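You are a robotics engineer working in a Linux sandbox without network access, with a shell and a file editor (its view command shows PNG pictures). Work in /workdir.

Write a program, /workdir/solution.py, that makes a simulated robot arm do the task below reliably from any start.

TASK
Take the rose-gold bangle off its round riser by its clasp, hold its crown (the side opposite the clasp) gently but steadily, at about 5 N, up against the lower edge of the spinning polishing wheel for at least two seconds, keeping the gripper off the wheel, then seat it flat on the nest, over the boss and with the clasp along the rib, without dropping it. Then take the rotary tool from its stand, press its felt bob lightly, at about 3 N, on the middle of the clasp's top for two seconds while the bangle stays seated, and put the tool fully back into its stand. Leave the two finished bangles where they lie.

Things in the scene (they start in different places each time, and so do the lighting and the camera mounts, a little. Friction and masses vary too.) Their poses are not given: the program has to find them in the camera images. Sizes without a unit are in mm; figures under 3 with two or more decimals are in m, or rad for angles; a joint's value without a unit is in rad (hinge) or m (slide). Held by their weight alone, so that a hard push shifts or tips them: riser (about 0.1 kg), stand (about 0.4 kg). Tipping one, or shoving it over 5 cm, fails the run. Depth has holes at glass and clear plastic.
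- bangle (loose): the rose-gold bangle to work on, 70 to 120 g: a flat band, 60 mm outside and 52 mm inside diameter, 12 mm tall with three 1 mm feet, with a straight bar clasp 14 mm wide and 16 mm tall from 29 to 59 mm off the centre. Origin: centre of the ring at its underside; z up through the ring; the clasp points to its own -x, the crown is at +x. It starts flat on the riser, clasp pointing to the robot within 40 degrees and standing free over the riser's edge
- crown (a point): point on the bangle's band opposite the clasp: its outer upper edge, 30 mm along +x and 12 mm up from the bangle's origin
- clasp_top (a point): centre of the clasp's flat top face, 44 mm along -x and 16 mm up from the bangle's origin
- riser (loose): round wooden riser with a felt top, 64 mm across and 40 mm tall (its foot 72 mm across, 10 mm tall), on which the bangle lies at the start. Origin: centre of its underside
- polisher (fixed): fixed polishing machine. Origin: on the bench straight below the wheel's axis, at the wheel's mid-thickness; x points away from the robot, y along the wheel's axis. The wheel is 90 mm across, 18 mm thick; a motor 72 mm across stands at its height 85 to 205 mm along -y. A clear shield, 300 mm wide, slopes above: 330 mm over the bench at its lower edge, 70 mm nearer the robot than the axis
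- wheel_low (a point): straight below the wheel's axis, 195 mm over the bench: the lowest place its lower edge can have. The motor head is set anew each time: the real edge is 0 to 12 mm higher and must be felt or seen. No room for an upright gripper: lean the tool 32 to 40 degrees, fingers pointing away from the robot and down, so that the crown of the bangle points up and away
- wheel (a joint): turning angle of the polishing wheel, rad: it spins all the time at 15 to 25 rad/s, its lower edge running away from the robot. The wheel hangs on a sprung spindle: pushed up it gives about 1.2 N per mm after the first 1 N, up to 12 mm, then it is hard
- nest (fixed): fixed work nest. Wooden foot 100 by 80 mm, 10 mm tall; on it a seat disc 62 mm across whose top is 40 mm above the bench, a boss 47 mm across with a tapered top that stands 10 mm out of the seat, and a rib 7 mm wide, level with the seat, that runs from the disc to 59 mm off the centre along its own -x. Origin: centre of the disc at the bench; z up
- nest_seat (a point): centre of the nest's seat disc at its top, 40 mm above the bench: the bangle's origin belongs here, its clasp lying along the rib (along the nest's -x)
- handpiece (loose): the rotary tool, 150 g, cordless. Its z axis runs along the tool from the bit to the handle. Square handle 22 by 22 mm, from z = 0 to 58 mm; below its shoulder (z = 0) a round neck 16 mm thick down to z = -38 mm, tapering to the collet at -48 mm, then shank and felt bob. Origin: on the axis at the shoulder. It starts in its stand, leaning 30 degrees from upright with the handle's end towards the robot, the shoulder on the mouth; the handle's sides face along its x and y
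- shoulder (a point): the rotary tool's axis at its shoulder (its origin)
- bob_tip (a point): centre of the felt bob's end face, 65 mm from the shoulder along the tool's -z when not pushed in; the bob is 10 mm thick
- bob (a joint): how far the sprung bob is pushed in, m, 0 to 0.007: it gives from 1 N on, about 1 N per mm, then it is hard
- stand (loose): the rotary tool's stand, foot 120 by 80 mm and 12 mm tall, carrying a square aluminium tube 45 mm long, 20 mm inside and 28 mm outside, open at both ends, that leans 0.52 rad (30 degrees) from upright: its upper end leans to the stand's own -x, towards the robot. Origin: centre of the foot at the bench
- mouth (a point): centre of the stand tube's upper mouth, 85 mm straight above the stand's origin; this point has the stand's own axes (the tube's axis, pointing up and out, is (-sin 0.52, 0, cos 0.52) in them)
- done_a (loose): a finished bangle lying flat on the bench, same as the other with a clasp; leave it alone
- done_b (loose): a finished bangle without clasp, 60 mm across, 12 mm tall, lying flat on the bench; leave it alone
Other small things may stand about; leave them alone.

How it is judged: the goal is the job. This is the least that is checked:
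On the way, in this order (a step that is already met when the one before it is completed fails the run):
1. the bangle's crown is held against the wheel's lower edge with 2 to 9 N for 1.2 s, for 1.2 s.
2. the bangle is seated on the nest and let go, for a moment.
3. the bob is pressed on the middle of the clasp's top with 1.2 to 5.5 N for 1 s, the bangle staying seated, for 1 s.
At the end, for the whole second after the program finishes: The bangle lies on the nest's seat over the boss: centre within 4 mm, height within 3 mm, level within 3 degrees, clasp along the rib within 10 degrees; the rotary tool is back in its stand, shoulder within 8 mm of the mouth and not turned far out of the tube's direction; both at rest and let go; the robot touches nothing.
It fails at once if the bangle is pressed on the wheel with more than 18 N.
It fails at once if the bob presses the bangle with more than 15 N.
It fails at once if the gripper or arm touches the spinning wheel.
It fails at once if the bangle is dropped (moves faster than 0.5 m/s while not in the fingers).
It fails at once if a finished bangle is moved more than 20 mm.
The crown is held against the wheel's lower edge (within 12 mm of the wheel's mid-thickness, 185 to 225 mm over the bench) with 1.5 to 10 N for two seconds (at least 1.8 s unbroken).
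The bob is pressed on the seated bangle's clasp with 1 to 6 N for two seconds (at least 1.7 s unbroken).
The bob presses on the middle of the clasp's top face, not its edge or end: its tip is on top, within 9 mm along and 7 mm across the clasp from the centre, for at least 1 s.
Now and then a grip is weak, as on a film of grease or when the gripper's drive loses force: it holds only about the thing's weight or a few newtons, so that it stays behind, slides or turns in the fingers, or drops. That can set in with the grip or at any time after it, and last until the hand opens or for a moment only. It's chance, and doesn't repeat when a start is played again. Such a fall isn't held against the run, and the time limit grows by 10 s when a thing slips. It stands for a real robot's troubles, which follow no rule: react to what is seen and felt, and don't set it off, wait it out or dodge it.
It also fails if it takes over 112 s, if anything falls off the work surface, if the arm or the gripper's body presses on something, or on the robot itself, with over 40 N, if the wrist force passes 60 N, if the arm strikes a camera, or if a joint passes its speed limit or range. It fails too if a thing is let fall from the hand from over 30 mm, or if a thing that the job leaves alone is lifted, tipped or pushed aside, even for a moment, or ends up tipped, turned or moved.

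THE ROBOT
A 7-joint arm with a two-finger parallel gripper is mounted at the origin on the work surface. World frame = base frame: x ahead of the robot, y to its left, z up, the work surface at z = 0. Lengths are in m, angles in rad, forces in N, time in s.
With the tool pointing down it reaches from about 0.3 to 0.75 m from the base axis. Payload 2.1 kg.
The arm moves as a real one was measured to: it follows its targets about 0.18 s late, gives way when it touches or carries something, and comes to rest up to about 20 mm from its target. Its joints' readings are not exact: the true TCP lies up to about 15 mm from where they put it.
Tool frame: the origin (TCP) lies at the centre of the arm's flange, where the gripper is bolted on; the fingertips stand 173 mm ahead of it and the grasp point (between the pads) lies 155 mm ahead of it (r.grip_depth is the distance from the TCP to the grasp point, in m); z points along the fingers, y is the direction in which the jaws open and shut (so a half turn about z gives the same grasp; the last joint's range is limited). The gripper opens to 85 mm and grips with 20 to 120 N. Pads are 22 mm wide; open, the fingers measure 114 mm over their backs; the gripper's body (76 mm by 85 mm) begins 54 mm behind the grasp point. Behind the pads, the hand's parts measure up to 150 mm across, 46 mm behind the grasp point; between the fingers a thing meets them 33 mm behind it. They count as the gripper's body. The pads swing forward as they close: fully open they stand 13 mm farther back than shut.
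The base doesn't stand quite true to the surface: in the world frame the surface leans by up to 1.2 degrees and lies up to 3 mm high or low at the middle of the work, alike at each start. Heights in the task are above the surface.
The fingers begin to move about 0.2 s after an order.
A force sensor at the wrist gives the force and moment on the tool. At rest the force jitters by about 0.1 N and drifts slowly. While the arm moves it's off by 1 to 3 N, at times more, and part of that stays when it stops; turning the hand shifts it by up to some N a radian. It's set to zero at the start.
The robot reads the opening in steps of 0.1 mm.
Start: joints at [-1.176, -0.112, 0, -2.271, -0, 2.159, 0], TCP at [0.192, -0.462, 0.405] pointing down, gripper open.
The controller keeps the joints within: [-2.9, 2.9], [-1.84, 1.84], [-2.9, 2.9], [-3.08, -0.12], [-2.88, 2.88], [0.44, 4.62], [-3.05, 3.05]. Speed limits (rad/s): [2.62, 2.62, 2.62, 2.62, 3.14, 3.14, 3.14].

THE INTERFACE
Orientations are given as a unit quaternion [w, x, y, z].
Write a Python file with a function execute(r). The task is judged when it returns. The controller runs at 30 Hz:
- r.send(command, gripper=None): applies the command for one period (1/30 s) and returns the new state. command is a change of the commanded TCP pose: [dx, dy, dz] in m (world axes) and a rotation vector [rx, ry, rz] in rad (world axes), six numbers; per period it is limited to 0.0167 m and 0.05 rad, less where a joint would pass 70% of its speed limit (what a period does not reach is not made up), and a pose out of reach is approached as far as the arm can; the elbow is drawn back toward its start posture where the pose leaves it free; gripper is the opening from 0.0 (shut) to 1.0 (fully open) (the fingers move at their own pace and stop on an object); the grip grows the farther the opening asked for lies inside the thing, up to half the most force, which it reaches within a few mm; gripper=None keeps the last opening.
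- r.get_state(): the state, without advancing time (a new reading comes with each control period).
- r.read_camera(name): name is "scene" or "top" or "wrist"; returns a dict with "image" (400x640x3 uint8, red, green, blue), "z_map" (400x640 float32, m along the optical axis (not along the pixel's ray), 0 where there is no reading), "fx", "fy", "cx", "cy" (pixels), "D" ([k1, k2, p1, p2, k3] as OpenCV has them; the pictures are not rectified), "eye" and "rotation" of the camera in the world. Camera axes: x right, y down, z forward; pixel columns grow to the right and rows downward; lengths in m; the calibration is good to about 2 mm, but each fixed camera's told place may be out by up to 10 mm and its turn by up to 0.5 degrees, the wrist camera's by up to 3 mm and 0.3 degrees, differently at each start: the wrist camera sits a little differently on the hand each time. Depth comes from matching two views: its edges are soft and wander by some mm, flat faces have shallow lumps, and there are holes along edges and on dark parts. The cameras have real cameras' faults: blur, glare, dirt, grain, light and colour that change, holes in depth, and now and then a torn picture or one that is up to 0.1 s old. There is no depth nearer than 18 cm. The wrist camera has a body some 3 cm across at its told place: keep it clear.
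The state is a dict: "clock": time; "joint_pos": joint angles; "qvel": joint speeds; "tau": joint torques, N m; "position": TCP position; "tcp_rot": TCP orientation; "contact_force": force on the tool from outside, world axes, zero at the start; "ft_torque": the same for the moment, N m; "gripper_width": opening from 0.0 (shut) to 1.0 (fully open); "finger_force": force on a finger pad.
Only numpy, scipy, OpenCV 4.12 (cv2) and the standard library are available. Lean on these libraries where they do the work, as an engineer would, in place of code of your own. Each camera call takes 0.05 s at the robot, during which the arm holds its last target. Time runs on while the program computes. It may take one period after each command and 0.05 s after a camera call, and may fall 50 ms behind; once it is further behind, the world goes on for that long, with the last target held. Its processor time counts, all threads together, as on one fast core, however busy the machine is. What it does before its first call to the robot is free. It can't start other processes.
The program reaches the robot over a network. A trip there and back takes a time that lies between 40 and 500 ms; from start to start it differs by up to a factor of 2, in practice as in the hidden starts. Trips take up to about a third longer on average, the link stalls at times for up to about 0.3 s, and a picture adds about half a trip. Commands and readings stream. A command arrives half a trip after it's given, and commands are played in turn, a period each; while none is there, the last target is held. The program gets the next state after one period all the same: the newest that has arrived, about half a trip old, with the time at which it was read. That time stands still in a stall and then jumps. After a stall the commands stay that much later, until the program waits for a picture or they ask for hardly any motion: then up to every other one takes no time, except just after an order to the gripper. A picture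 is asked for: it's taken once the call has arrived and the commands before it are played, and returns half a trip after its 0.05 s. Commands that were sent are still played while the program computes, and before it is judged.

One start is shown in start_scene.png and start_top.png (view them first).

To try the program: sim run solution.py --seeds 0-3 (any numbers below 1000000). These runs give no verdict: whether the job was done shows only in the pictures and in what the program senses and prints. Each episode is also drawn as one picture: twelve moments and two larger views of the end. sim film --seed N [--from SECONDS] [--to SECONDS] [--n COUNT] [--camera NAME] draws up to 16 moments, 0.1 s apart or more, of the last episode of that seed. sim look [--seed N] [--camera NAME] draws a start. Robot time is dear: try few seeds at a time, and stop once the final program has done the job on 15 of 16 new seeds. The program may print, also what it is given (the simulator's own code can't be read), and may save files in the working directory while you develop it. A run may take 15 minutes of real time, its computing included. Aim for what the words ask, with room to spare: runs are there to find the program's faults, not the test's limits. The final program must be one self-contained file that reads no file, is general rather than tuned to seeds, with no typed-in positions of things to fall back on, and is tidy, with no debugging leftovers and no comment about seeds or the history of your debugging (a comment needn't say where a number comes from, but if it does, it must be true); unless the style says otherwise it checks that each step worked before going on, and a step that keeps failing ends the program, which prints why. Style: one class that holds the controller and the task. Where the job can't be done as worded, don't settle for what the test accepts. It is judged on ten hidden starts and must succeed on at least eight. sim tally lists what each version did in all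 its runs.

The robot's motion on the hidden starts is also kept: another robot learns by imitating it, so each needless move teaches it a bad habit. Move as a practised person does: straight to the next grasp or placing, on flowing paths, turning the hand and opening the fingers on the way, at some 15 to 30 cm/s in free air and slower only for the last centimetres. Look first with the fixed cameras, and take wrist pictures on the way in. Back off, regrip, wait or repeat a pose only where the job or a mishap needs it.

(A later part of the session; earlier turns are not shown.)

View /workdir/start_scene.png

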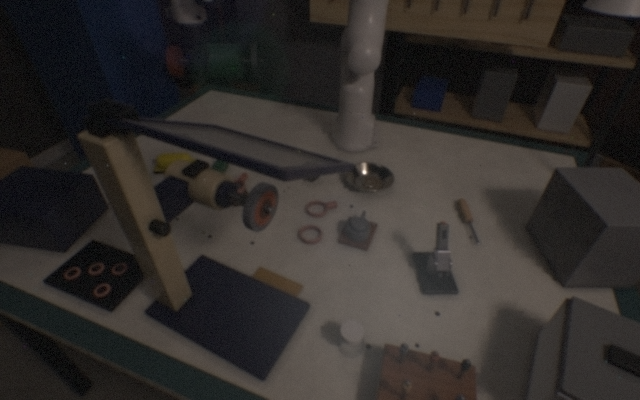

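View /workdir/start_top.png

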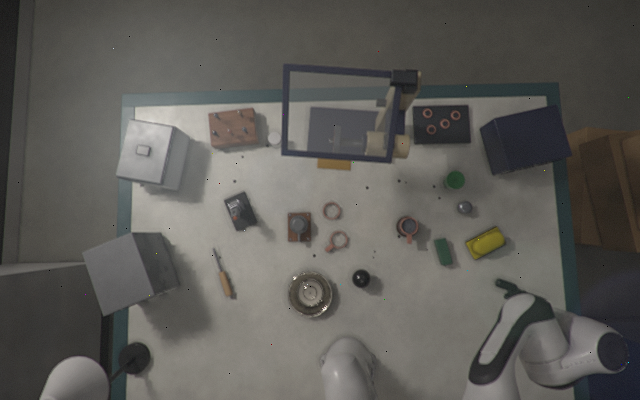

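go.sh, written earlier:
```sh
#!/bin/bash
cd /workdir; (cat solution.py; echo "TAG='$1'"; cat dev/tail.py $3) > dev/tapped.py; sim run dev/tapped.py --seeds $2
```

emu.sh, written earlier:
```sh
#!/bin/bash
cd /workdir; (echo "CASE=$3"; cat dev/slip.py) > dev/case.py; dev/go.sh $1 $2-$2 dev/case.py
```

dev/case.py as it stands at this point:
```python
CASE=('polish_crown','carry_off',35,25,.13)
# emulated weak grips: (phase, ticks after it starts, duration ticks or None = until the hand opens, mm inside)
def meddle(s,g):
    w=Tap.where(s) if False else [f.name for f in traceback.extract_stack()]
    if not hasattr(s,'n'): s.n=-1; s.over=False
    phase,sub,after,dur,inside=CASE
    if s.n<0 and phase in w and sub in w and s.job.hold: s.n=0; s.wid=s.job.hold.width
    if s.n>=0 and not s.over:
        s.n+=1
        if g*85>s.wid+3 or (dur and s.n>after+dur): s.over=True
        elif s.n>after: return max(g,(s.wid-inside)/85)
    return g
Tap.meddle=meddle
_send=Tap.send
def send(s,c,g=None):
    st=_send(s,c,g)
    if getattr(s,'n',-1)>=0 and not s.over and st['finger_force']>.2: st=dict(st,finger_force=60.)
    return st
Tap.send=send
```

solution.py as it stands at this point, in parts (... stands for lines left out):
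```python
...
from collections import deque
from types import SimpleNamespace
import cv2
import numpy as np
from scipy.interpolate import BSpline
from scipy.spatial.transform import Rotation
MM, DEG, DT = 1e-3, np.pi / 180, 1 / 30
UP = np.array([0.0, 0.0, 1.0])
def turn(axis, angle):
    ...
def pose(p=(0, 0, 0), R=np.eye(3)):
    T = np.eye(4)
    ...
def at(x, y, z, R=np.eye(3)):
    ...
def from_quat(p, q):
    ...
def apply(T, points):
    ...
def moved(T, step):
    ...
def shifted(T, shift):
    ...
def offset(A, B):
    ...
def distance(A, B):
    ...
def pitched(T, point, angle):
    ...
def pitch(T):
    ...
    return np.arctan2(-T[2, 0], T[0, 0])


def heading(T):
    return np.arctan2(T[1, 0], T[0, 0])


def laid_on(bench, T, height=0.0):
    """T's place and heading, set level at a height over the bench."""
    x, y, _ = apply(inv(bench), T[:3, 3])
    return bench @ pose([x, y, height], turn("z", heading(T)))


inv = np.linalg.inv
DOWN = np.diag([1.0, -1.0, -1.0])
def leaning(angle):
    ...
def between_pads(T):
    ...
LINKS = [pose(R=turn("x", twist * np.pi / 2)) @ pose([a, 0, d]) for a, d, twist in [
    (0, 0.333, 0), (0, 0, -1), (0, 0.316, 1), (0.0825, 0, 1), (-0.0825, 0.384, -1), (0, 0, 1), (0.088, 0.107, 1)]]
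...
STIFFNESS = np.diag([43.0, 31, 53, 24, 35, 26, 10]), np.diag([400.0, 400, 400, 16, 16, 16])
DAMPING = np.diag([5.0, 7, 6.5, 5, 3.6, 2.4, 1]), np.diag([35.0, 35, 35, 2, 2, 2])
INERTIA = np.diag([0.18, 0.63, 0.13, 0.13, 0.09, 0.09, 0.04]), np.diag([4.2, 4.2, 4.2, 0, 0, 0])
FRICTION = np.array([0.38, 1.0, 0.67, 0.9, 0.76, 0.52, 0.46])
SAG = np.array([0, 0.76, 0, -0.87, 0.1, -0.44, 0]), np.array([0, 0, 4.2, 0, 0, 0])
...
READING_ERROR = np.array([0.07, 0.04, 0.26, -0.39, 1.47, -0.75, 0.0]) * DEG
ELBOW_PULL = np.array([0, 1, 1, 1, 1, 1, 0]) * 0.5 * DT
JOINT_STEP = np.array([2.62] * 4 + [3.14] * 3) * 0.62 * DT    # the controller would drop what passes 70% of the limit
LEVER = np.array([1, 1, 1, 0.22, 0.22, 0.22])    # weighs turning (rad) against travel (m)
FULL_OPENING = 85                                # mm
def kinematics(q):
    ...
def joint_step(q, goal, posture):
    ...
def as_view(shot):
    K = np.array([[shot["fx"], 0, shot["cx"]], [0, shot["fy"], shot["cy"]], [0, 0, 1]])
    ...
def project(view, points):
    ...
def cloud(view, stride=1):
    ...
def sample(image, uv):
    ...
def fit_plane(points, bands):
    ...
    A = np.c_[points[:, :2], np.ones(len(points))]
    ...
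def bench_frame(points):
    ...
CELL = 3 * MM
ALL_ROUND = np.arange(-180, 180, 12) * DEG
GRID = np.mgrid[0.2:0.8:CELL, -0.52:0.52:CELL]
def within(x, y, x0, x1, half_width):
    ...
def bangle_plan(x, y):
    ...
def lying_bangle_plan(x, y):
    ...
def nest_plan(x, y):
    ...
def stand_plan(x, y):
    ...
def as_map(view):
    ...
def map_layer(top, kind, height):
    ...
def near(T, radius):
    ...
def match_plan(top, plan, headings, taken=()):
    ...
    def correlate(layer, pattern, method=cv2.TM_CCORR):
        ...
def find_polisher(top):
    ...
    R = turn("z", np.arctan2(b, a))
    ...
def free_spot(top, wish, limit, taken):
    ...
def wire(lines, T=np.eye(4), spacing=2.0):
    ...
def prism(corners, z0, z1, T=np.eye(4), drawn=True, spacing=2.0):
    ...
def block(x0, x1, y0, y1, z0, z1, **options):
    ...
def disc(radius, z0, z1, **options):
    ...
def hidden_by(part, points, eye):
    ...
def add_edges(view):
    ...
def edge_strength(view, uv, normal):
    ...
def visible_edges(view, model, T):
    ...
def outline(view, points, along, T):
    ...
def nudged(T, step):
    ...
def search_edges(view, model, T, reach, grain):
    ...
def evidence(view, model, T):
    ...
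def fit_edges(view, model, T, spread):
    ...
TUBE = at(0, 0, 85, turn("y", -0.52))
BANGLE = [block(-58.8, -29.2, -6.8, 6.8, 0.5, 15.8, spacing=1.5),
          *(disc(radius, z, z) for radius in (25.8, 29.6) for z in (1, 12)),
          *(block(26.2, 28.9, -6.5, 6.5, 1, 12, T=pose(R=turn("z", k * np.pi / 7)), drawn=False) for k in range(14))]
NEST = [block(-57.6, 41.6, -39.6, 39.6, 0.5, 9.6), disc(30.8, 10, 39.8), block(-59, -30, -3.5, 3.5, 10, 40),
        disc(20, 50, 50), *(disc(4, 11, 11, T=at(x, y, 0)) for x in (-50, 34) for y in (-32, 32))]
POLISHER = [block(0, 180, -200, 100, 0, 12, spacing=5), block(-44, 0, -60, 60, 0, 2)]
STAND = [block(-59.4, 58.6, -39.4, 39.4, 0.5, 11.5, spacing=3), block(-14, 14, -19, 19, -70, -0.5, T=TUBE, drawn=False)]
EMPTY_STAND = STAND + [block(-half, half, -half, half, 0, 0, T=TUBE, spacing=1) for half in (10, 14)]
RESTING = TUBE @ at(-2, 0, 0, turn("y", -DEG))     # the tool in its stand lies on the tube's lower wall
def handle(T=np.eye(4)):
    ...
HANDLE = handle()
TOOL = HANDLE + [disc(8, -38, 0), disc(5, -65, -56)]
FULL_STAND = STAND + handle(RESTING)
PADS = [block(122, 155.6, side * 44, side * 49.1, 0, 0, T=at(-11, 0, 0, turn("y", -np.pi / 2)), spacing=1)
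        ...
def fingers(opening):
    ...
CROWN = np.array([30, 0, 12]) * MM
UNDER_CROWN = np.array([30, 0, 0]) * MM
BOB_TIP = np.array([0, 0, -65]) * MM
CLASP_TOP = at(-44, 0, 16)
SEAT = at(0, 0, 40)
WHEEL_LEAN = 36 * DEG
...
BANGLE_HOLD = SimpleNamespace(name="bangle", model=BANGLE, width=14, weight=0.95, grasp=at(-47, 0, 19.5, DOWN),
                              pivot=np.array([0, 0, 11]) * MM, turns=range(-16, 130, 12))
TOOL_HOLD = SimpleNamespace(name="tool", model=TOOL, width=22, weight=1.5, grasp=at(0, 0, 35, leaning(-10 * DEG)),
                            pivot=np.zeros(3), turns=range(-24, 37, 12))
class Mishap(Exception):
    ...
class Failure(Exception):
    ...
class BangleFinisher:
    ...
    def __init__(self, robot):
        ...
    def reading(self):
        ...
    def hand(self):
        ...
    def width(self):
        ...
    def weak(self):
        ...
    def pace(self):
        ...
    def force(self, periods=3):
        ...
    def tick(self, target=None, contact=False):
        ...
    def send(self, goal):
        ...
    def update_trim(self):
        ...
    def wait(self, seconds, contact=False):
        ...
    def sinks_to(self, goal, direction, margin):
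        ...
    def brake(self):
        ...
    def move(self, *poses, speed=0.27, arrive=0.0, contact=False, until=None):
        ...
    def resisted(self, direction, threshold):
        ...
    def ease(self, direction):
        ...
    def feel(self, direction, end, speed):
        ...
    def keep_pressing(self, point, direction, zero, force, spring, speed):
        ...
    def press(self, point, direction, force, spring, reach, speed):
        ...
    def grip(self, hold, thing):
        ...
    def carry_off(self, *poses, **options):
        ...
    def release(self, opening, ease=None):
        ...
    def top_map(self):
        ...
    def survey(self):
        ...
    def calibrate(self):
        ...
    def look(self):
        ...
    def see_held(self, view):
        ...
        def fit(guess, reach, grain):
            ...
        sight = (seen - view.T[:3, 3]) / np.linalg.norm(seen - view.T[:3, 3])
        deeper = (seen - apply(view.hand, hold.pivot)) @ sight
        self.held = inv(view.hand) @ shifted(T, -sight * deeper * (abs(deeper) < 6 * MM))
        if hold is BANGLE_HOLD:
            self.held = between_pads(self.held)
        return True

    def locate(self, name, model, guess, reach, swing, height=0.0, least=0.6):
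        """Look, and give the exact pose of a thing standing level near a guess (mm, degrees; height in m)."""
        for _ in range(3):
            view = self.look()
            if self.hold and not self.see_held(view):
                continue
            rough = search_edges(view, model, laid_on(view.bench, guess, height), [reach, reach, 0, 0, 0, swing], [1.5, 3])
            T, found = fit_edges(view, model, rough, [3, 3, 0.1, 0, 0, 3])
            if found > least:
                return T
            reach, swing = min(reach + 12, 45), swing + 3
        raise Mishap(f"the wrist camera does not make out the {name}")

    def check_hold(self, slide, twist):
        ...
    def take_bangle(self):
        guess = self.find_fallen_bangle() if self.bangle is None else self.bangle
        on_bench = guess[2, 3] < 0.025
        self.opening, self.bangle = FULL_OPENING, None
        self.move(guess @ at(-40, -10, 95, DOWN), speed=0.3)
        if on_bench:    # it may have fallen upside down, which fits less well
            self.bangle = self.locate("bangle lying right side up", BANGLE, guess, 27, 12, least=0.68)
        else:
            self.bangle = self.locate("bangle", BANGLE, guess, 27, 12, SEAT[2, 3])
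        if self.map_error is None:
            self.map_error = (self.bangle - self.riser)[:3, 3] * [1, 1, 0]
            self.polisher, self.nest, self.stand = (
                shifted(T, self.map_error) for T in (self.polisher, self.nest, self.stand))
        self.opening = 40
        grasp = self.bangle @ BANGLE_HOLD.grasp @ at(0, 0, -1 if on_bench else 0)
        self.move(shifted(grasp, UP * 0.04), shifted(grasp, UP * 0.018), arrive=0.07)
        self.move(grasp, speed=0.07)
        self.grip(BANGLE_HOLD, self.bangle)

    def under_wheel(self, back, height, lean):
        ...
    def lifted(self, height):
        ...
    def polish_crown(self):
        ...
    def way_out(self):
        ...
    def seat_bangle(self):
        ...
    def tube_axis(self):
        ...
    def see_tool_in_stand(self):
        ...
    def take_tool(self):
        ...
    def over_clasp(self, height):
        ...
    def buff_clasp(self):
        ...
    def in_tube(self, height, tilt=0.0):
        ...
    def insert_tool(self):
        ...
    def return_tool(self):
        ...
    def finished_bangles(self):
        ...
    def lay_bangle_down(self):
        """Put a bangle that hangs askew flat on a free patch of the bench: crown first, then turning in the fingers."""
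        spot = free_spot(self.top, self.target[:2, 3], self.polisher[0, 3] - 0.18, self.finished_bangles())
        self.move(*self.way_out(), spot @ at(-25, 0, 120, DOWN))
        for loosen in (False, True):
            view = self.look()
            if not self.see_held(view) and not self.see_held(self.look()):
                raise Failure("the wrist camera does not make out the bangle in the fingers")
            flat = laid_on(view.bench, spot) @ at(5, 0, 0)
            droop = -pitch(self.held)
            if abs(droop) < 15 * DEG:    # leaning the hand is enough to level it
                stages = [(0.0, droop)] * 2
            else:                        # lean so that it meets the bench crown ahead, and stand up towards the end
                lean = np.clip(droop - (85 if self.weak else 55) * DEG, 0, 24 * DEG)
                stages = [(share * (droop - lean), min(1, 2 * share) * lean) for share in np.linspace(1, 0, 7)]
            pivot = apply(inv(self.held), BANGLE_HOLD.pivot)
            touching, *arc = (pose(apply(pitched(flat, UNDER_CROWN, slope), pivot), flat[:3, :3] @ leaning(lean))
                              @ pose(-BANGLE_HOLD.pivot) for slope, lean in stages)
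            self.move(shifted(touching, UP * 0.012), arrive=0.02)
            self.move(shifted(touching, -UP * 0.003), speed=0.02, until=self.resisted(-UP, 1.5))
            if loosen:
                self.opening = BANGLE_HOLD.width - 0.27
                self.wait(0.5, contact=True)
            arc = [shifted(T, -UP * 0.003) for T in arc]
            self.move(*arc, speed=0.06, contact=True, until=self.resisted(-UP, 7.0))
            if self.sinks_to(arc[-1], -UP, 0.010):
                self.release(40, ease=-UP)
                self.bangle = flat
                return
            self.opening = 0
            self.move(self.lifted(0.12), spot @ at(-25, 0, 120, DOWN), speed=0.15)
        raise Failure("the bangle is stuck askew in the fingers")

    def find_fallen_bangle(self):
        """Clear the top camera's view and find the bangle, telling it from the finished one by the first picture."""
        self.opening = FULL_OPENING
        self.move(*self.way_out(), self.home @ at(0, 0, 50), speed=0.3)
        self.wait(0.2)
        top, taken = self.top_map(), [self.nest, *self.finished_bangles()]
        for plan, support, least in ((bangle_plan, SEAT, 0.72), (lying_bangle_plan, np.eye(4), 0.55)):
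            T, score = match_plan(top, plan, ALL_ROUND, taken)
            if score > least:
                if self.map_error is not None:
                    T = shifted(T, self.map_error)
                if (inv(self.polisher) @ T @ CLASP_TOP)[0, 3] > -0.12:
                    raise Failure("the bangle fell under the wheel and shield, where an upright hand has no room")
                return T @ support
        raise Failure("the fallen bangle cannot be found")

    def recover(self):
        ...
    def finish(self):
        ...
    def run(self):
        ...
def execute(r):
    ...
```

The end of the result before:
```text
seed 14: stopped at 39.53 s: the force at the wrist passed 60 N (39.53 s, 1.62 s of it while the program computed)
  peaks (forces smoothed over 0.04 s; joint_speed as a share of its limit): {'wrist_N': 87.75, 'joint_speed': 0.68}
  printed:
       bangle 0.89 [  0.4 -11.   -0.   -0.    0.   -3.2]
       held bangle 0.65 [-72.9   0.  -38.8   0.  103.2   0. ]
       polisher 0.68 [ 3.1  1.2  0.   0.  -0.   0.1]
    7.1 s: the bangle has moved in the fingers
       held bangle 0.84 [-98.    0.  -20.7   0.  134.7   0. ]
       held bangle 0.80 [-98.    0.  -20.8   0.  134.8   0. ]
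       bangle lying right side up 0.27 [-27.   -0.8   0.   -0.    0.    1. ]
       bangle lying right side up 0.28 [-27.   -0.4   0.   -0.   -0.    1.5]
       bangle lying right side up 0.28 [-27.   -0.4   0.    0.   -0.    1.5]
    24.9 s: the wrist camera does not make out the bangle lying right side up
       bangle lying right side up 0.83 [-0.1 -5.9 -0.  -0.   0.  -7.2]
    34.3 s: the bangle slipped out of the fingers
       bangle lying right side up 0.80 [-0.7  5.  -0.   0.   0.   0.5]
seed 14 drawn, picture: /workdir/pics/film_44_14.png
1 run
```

```bash
cd /workdir && sim film --seed 14 --from 14 --to 23 --n 16 --camera wrist; sim film --seed 14 --from 30 --to 39.5 --n 16 --camera wrist
```

View /workdir/pics/part_6_14.png

View /workdir/pics/part_7_14.png

```text
picture: /workdir/pics/part_6_14.png
picture: /workdir/pics/part_7_14.png
```

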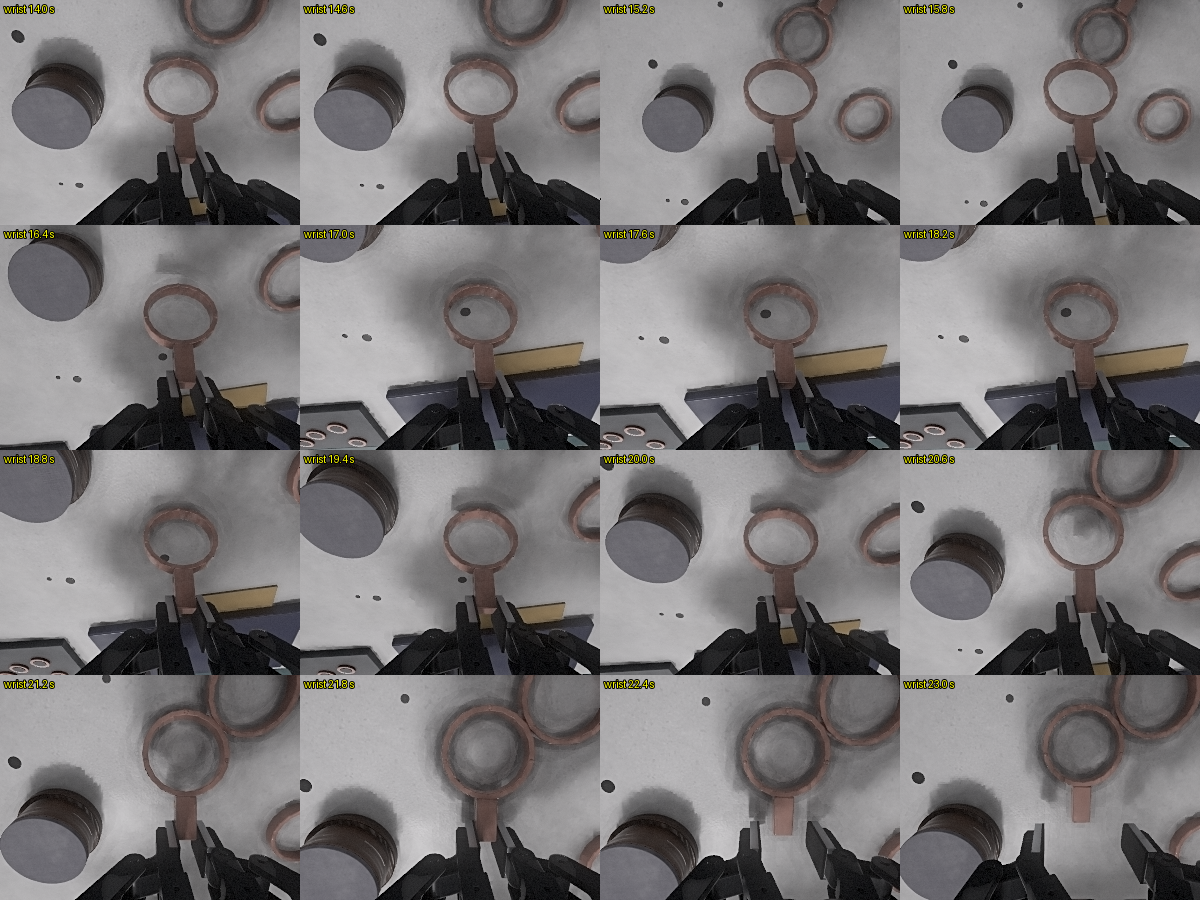

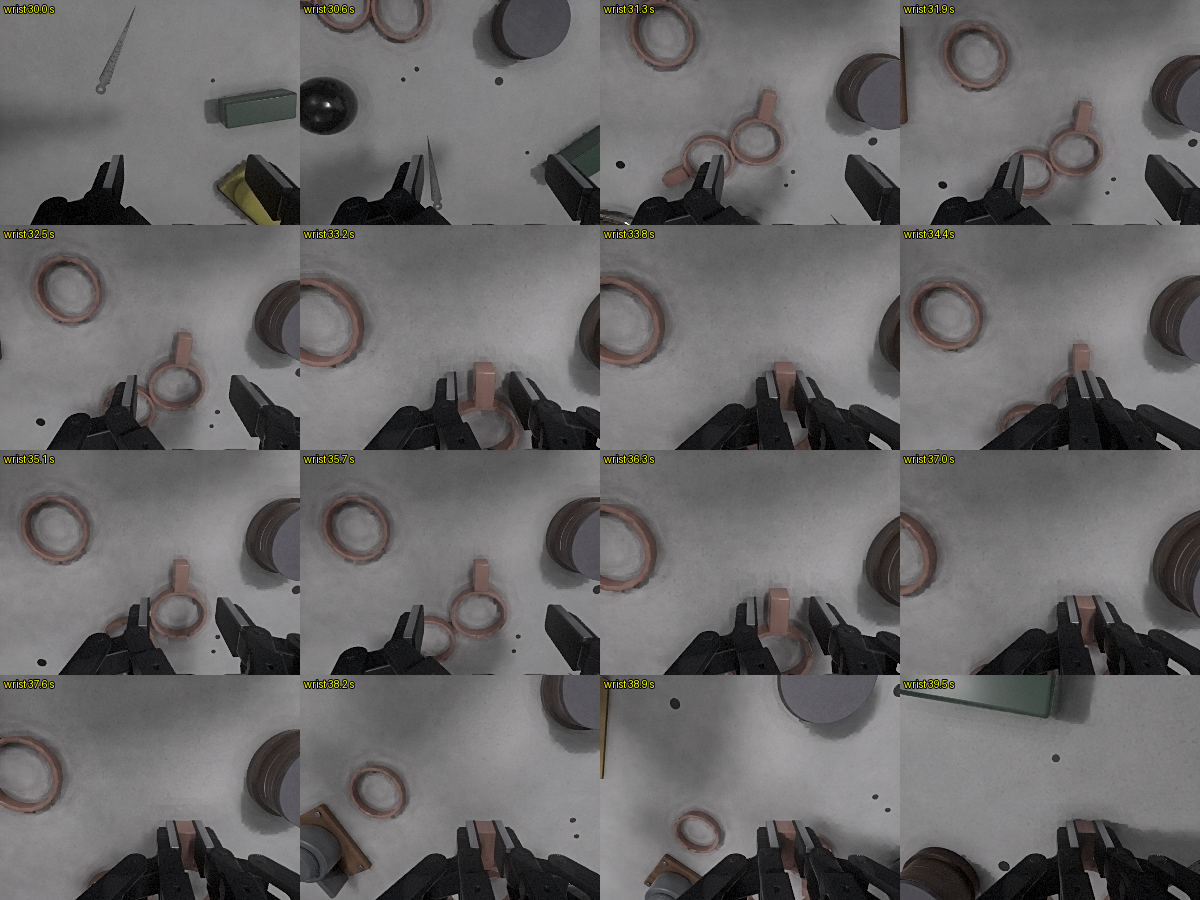

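```bash
cd /workdir && python - <<'E'
s=open('solution.py').read()
def rep(a,b):
    global s
    assert s.count(a)==1,a
    s=s.replace(a,b)
rep("* DEG, 0, 24 * DEG)","* DEG, 0, 52 * DEG)")
rep("self.move(shifted(touching, UP * 0.012), arrive=0.02)","self.move(shifted(touching, UP * 0.012), speed=0.15, arrive=0.02)")
rep('''                return T @ support
''','''                if T[:2, 0] @ T[:2, 3] < 0:
                    raise Failure("the bangle fell with its clasp away from the robot, as it does when it turns over")
                return T @ support
''')
rep('''        if on_bench:    # it may have fallen upside down, which fits less well
            self.bangle = self.locate("bangle lying right side up", BANGLE, guess, 27, 12, least=0.68)
        else:
            self.bangle = self.locate("bangle", BANGLE, guess, 27, 12, SEAT[2, 3])
''','''        self.bangle = self.locate("bangle", BANGLE, guess, 27, 12, 0.0 if on_bench else SEAT[2, 3])
''')
rep("height=0.0, least=0.6):","height=0.0):")
rep("            if found > least:\n","            if found > 0.6:\n")
open('solution.py','w').write(s)
E
dev/emu.sh g5 14 "('polish_crown','carry_off',35,25,.13)"
```

```text
seed 14: ran (56.48 s, 1.12 s of it while the program computed)
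  peaks (forces smoothed over 0.04 s; joint_speed as a share of its limit): {'wrist_N': 9.06, 'joint_speed': 0.61}
  printed:
       bangle 0.89 [  0.4 -11.   -0.   -0.   -0.   -3.2]
       held bangle 0.67 [-86.5   0.  -32.6   0.  119.7   0. ]
       polisher 0.75 [ 2.5  1.1  0.   0.  -0.   0.3]
    7.2 s: the bangle has moved in the fingers
       held bangle 0.79 [-92.6   0.  -30.5   0.  124.8   0. ]
       held bangle 0.81 [-92.8   0.  -30.5   0.  125.    0. ]
       bangle 0.90 [-6.5 -0.8 -0.  -0.   0.   0.6]
       held bangle 0.73 [-0.1  0.  -2.3  0.   1.   0. ]
       polisher 0.76 [-0.2  0.1 -0.   0.   0.   0. ]
    34.3 s: held 4.8 N with the bangle
       held bangle 0.83 [ 0.3  0.  -1.3  0.  -0.3  0. ]
       nest 0.87 [ 0.8  4.  -0.  -0.   0.  -1.6]
       tool in its stand 0.86 [ 3.8  1.3 -0.1  0.  -0.   3.6]
       held tool 0.74 [-0.6 -0.  -0.2 -0.2  1.1  0.6]
       seated bangle 0.79 [ 1.  -0.5  0.   0.  -0.  -0.9]
    49.4 s: held 2.9 N with the tool
       held tool 0.75 [-0.8 -0.1 -0.2 -0.3  1.2  0.5]
       stand 0.78 [-0.7 -0.1 -0.1 -0.  -0.  -0. ]
       tool in its stand 0.81 [ 0.9 -0.1 -0.1 -0.   0.   0. ]
    55.0 s: done
    log g5_0116
seed 14 drawn, picture: /workdir/pics/film_45_14.png
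1 run
```

```bash
cd /workdir && awk 'length>122 {print FILENAME": "FNR": "length}' solution.py; python - <<'E'
import ast,re
s=open('solution.py').read(); t=ast.parse(s)
names=[n.name for n in ast.walk(t) if isinstance(n,(ast.FunctionDef,ast.ClassDef))]+[x.id for n in t.body if isinstance(n,ast.Assign) for tt in n.targets for x in ast.walk(tt) if isinstance(x,ast.Name)]
print([n for n in names if len(re.findall(r'\b'+n+r'\b',s))<2])
E
sed -n '/def lay_bangle_down/,/def recover/p' solution.py; sim run solution.py --seeds 27-30
```

```text
solution.py: 800: 123
['execute', '__init__']
    def lay_bangle_down(self):
        """Put a bangle that hangs askew flat on a free patch of the bench: crown first, then turning in the fingers."""
        spot = free_spot(self.top, self.target[:2, 3], self.polisher[0, 3] - 0.18, self.finished_bangles())
        self.move(*self.way_out(), spot @ at(-25, 0, 120, DOWN))
        for loosen in (False, True):
            view = self.look()
            if not self.see_held(view) and not self.see_held(self.look()):
                raise Failure("the wrist camera does not make out the bangle in the fingers")
            flat = laid_on(view.bench, spot) @ at(5, 0, 0)
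            droop = -pitch(self.held)
            if abs(droop) < 15 * DEG:    # leaning the hand is enough to level it
                stages = [(0.0, droop)] * 2
            else:                        # lean so that it meets the bench crown ahead, and stand up towards the end
                lean = np.clip(droop - (85 if self.weak else 55) * DEG, 0, 52 * DEG)
                stages = [(share * (droop - lean), min(1, 2 * share) * lean) for share in np.linspace(1, 0, 7)]
            pivot = apply(inv(self.held), BANGLE_HOLD.pivot)
            touching, *arc = (pose(apply(pitched(flat, UNDER_CROWN, slope), pivot), flat[:3, :3] @ leaning(lean))
                              @ pose(-BANGLE_HOLD.pivot) for slope, lean in stages)
            self.move(shifted(touching, UP * 0.012), speed=0.15, arrive=0.02)
            self.move(shifted(touching, -UP * 0.003), speed=0.02, until=self.resisted(-UP, 1.5))
            if loosen:
                self.opening = BANGLE_HOLD.width - 0.27
                self.wait(0.5, contact=True)
            arc = [shifted(T, -UP * 0.003) for T in arc]
            self.move(*arc, speed=0.06, contact=True, until=self.resisted(-UP, 7.0))
            if self.sinks_to(arc[-1], -UP, 0.010):
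                self.release(40, ease=-UP)
                self.bangle = flat
                return
            self.opening = 0
            self.move(self.lifted(0.12), spot @ at(-25, 0, 120, DOWN), speed=0.15)
        raise Failure("the bangle is stuck askew in the fingers")

    def find_fallen_bangle(self):
        """Clear the top camera's view and find the bangle, telling it from the finished one by the first picture."""
        self.opening = FULL_OPENING
        self.move(*self.way_out(), self.home @ at(0, 0, 50), speed=0.3)
        self.wait(0.2)
        top, taken = self.top_map(), [self.nest, *self.finished_bangles()]
        for plan, support, least in ((bangle_plan, SEAT, 0.72), (lying_bangle_plan, np.eye(4), 0.55)):
            T, score = match_plan(top, plan, ALL_ROUND, taken)
            if score > least:
                if self.map_error is not None:
                    T = shifted(T, self.map_error)
                if (inv(self.polisher) @ T @ CLASP_TOP)[0, 3] > -0.12:
                    raise Failure("the bangle fell under the wheel and shield, where an upright hand has no room")
                if T[:2, 0] @ T[:2, 3] < 0:
                    raise Failure("the bangle fell with its clasp away from the robot, as it does when it turns over")
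                return T @ support
        raise Failure("the fallen bangle cannot be found")

    def recover(self):
seed 27: ran (44.99 s, 1.13 s of it while the program computed)
  peaks (forces smoothed over 0.04 s; joint_speed as a share of its limit): {'wrist_N': 6.15, 'joint_speed': 0.46}
  printed:
    7.5 s: the bangle has moved in the fingers
    22.5 s: held 4.9 N with the bangle
    37.8 s: held 2.9 N with the tool
    43.5 s: done
seed 28: ran (45.85 s, 1.26 s of it while the program computed)
  peaks (forces smoothed over 0.04 s; joint_speed as a share of its limit): {'wrist_N': 6.53, 'joint_speed': 0.41}
  printed:
    8.0 s: the bangle has moved in the fingers
    22.9 s: held 4.8 N with the bangle
    38.4 s: held 3.2 N with the tool
    44.3 s: done
seed 29: ran (37.6 s, 0.65 s of it while the program computed)
  peaks (forces smoothed over 0.04 s; joint_speed as a share of its limit): {'wrist_N': 9.97, 'joint_speed': 0.54}
  printed:
    13.8 s: held 5.0 N with the bangle
    29.8 s: held 3.2 N with the tool
    36.1 s: done
seed 30: ran (35.65 s, 0.57 s of it while the program computed)
  peaks (forces smoothed over 0.04 s; joint_speed as a share of its limit): {'wrist_N': 5.96, 'joint_speed': 0.5}
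  printed:
    13.6 s: held 4.8 N with the bangle
    28.5 s: held 2.9 N with the tool
    34.2 s: done
seed 27 drawn, picture: /workdir/pics/film_49_27.png
seed 28 drawn, picture: /workdir/pics/film_49_28.png
seed 29 drawn, picture: /workdir/pics/film_49_29.png
seed 30 drawn, picture: /workdir/pics/film_49_30.png
4 run
```

```bash
cd /workdir && sim film --seed 27 --from 4 --to 13 --n 16 --camera wrist; sim film --seed 28 --from 4 --to 13 --n 16 --camera wrist
```

View /workdir/pics/part_8_27.png

View /workdir/pics/part_9_28.png

View /workdir/pics/film_49_29.png

```text
picture: /workdir/pics/part_8_27.png
picture: /workdir/pics/part_9_28.png
```

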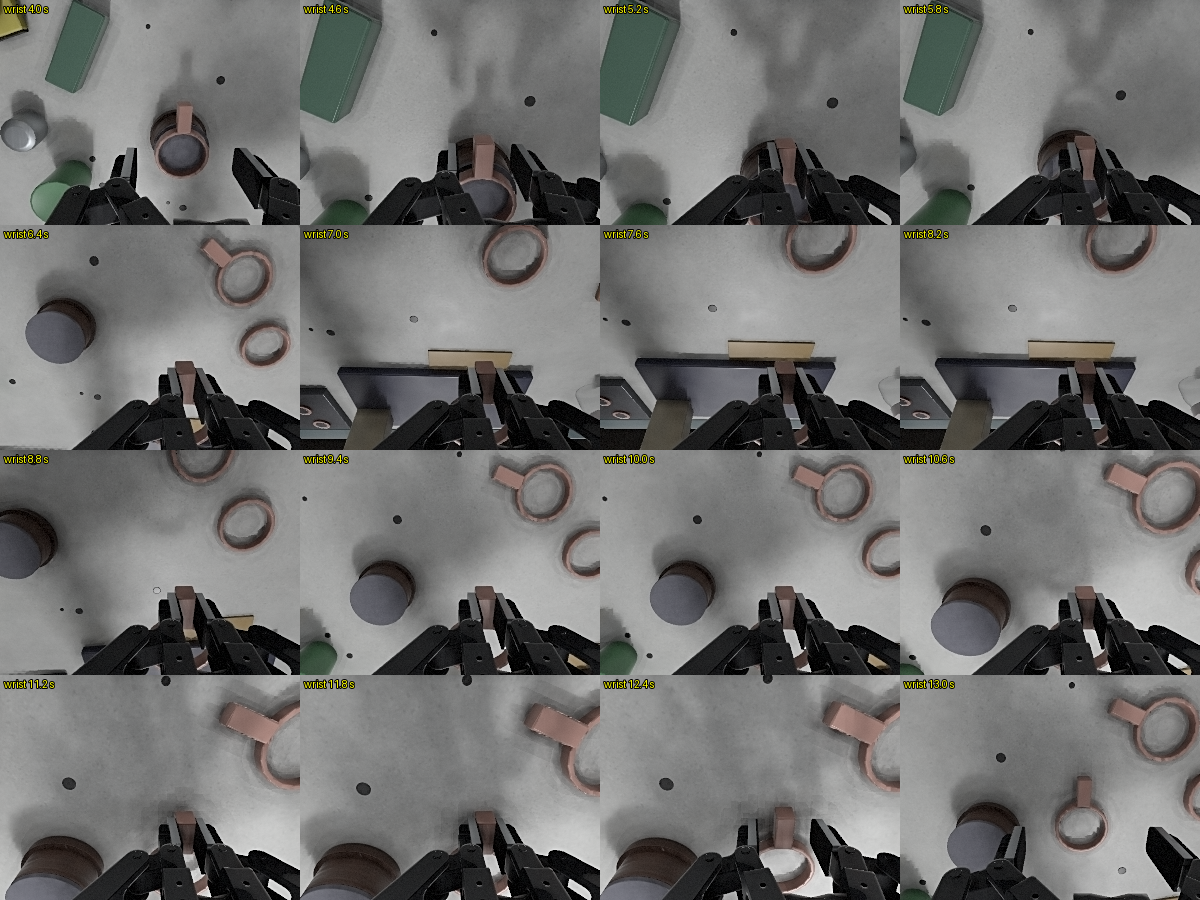

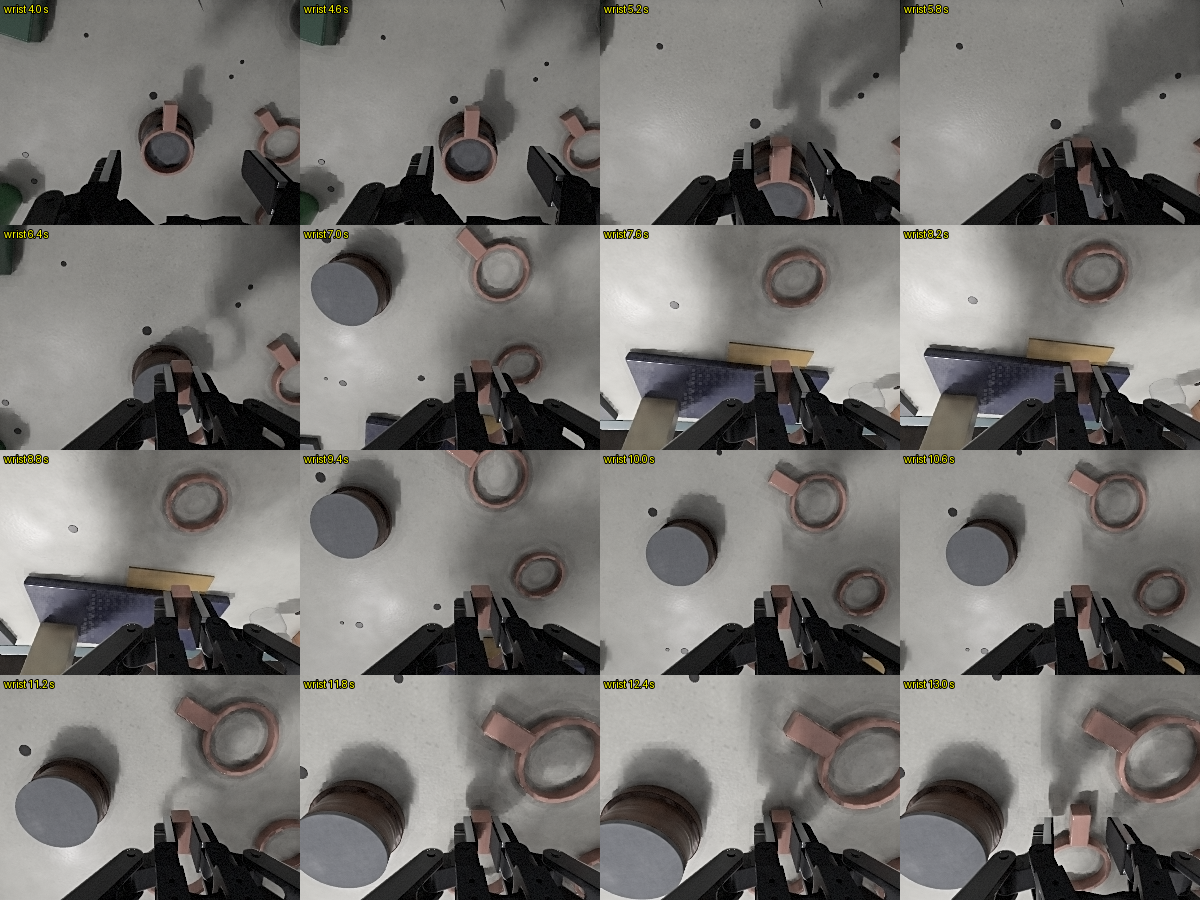

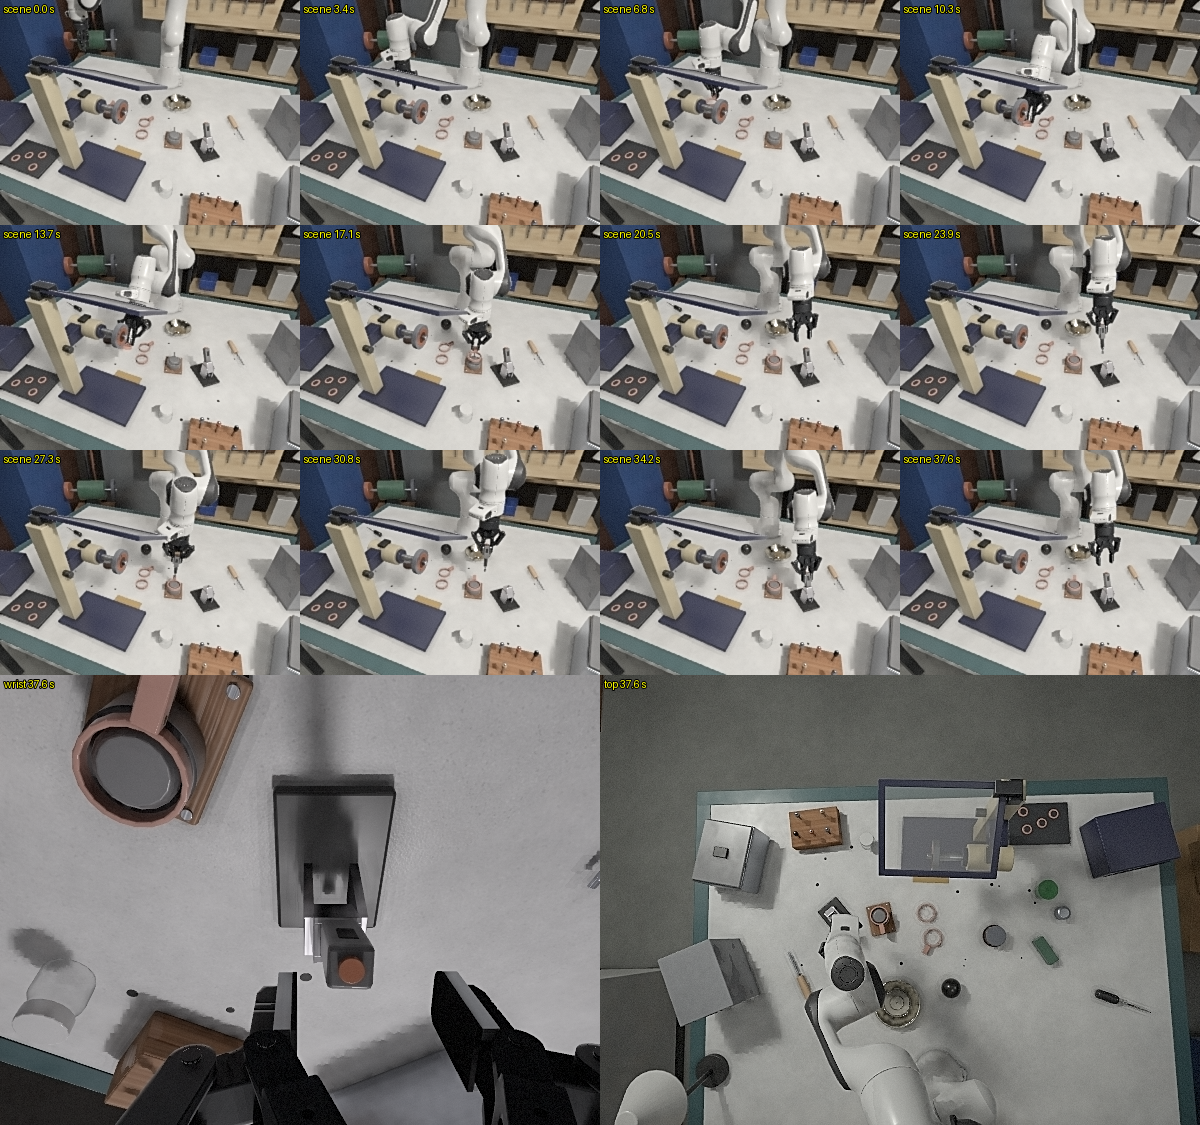

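```bash
cd /workdir && cat > dev/stop.py <<'E'
def _stop(self): raise Failure('enough')
BangleFinisher.recover=_stop
BangleFinisher.press=lambda self,*a,**k:_stop(self)
E
dev/go.sh h 27-28 dev/stop.py 2>&1 | grep -v '^      \(File\|  \)' ; cat dev/lib.py
```

```text
seed 27: ran (9.77 s, 0.35 s of it while the program computed)
  peaks (forces smoothed over 0.04 s; joint_speed as a share of its limit): {'wrist_N': 2.58, 'joint_speed': 0.31}
  printed:
       bangle 0.90 [-6.3  3.7 -0.   0.  -0.  -0.5]
       held bangle 0.77 [-0.5  0.  -2.4  0.   1.6  0. ]
       polisher 0.71 [ 5.3  2.1  0.   0.  -0.   0.1]
    Traceback (most recent call last):
    program.Failure: enough
    log h_2059
seed 28: ran (10.15 s, 0.28 s of it while the program computed)
  peaks (forces smoothed over 0.04 s; joint_speed as a share of its limit): {'wrist_N': 3.2, 'joint_speed': 0.3}
  printed:
       bangle 0.88 [ -1.4 -12.2  -0.    0.    0.   -2.1]
       held bangle 0.84 [ 0.1  0.  -0.5  0.   0.6  0. ]
       polisher 0.78 [4.  2.2 0.  0.  0.  0.2]
    Traceback (most recent call last):
    program.Failure: enough
    log h_9112
seed 27 drawn, picture: /workdir/pics/film_51_27.png
seed 28 drawn, picture: /workdir/pics/film_51_28.png
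2 run
import sys,pickle,glob,time; sys.path[:0]=['dev','.']
from solution import *
np.set_printoptions(precision=1,suppress=True,linewidth=170)
U=np.repeat([MM,DEG],3)
def load(tag): return pickle.load(open(glob.glob(f'data/run_*{tag}*.pkl')[0],'rb'))
def mk(s):
    V=s['vars'];view=as_view(s['shot']);st=s['state'];flange=view.T@inv(V['told_mount'])@inv(from_quat(st['position'],st['tcp_rot']))@kinematics(st['joint_pos']+READING_ERROR)[0]
    view.T,view.hand=flange@V['mount'],flange@at(0,0,154.7)
    view.screens=[(fingers(s['state']['gripper_width']),flange)];view.bench=bench_frame(cloud(view,4));add_edges(view);return view
def own(A,B): return offset(inv(B)@A,np.eye(4))/U
def draw(view,items,size=160,zoom=3.9,c=None):
    uv=np.vstack([project(view,apply(T,visible_edges(view,m,T)[0])) for m,T in items])
    c=np.rint((uv.min(0)+uv.max(0))/2) if c is None else np.array(c)
    im=cv2.getRectSubPix(view.image[...,::-1].copy(),(size+1,size+1),tuple(map(float,c)))
    im=(255*(im/np.percentile(im,99.5)).clip(0,1)**.7).astype(np.uint8)
    im=cv2.resize(im,None,fx=zoom,fy=zoom,interpolation=cv2.INTER_CUBIC)
    for q in(uv-c+size/2+.5)*zoom-.5:cv2.circle(im,tuple(np.rint(q*16).astype(int)),18,(0,170,0),-1,cv2.LINE_AA,4)
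    return im
def sheet(ims,n,fn='data/a.png'):
    ims=[cv2.resize(i,ims[0].shape[1::-1]) for i in ims];ims+=[ims[0]*0]*(-len(ims)%n)
    cv2.imwrite(fn,np.vstack([np.hstack(ims[i:i+n]) for i in range(0,len(ims),n)]))

H=lambda l:kinematics(l['joint_pos']+READING_ERROR)[0]@at(0,0,154.7)
```

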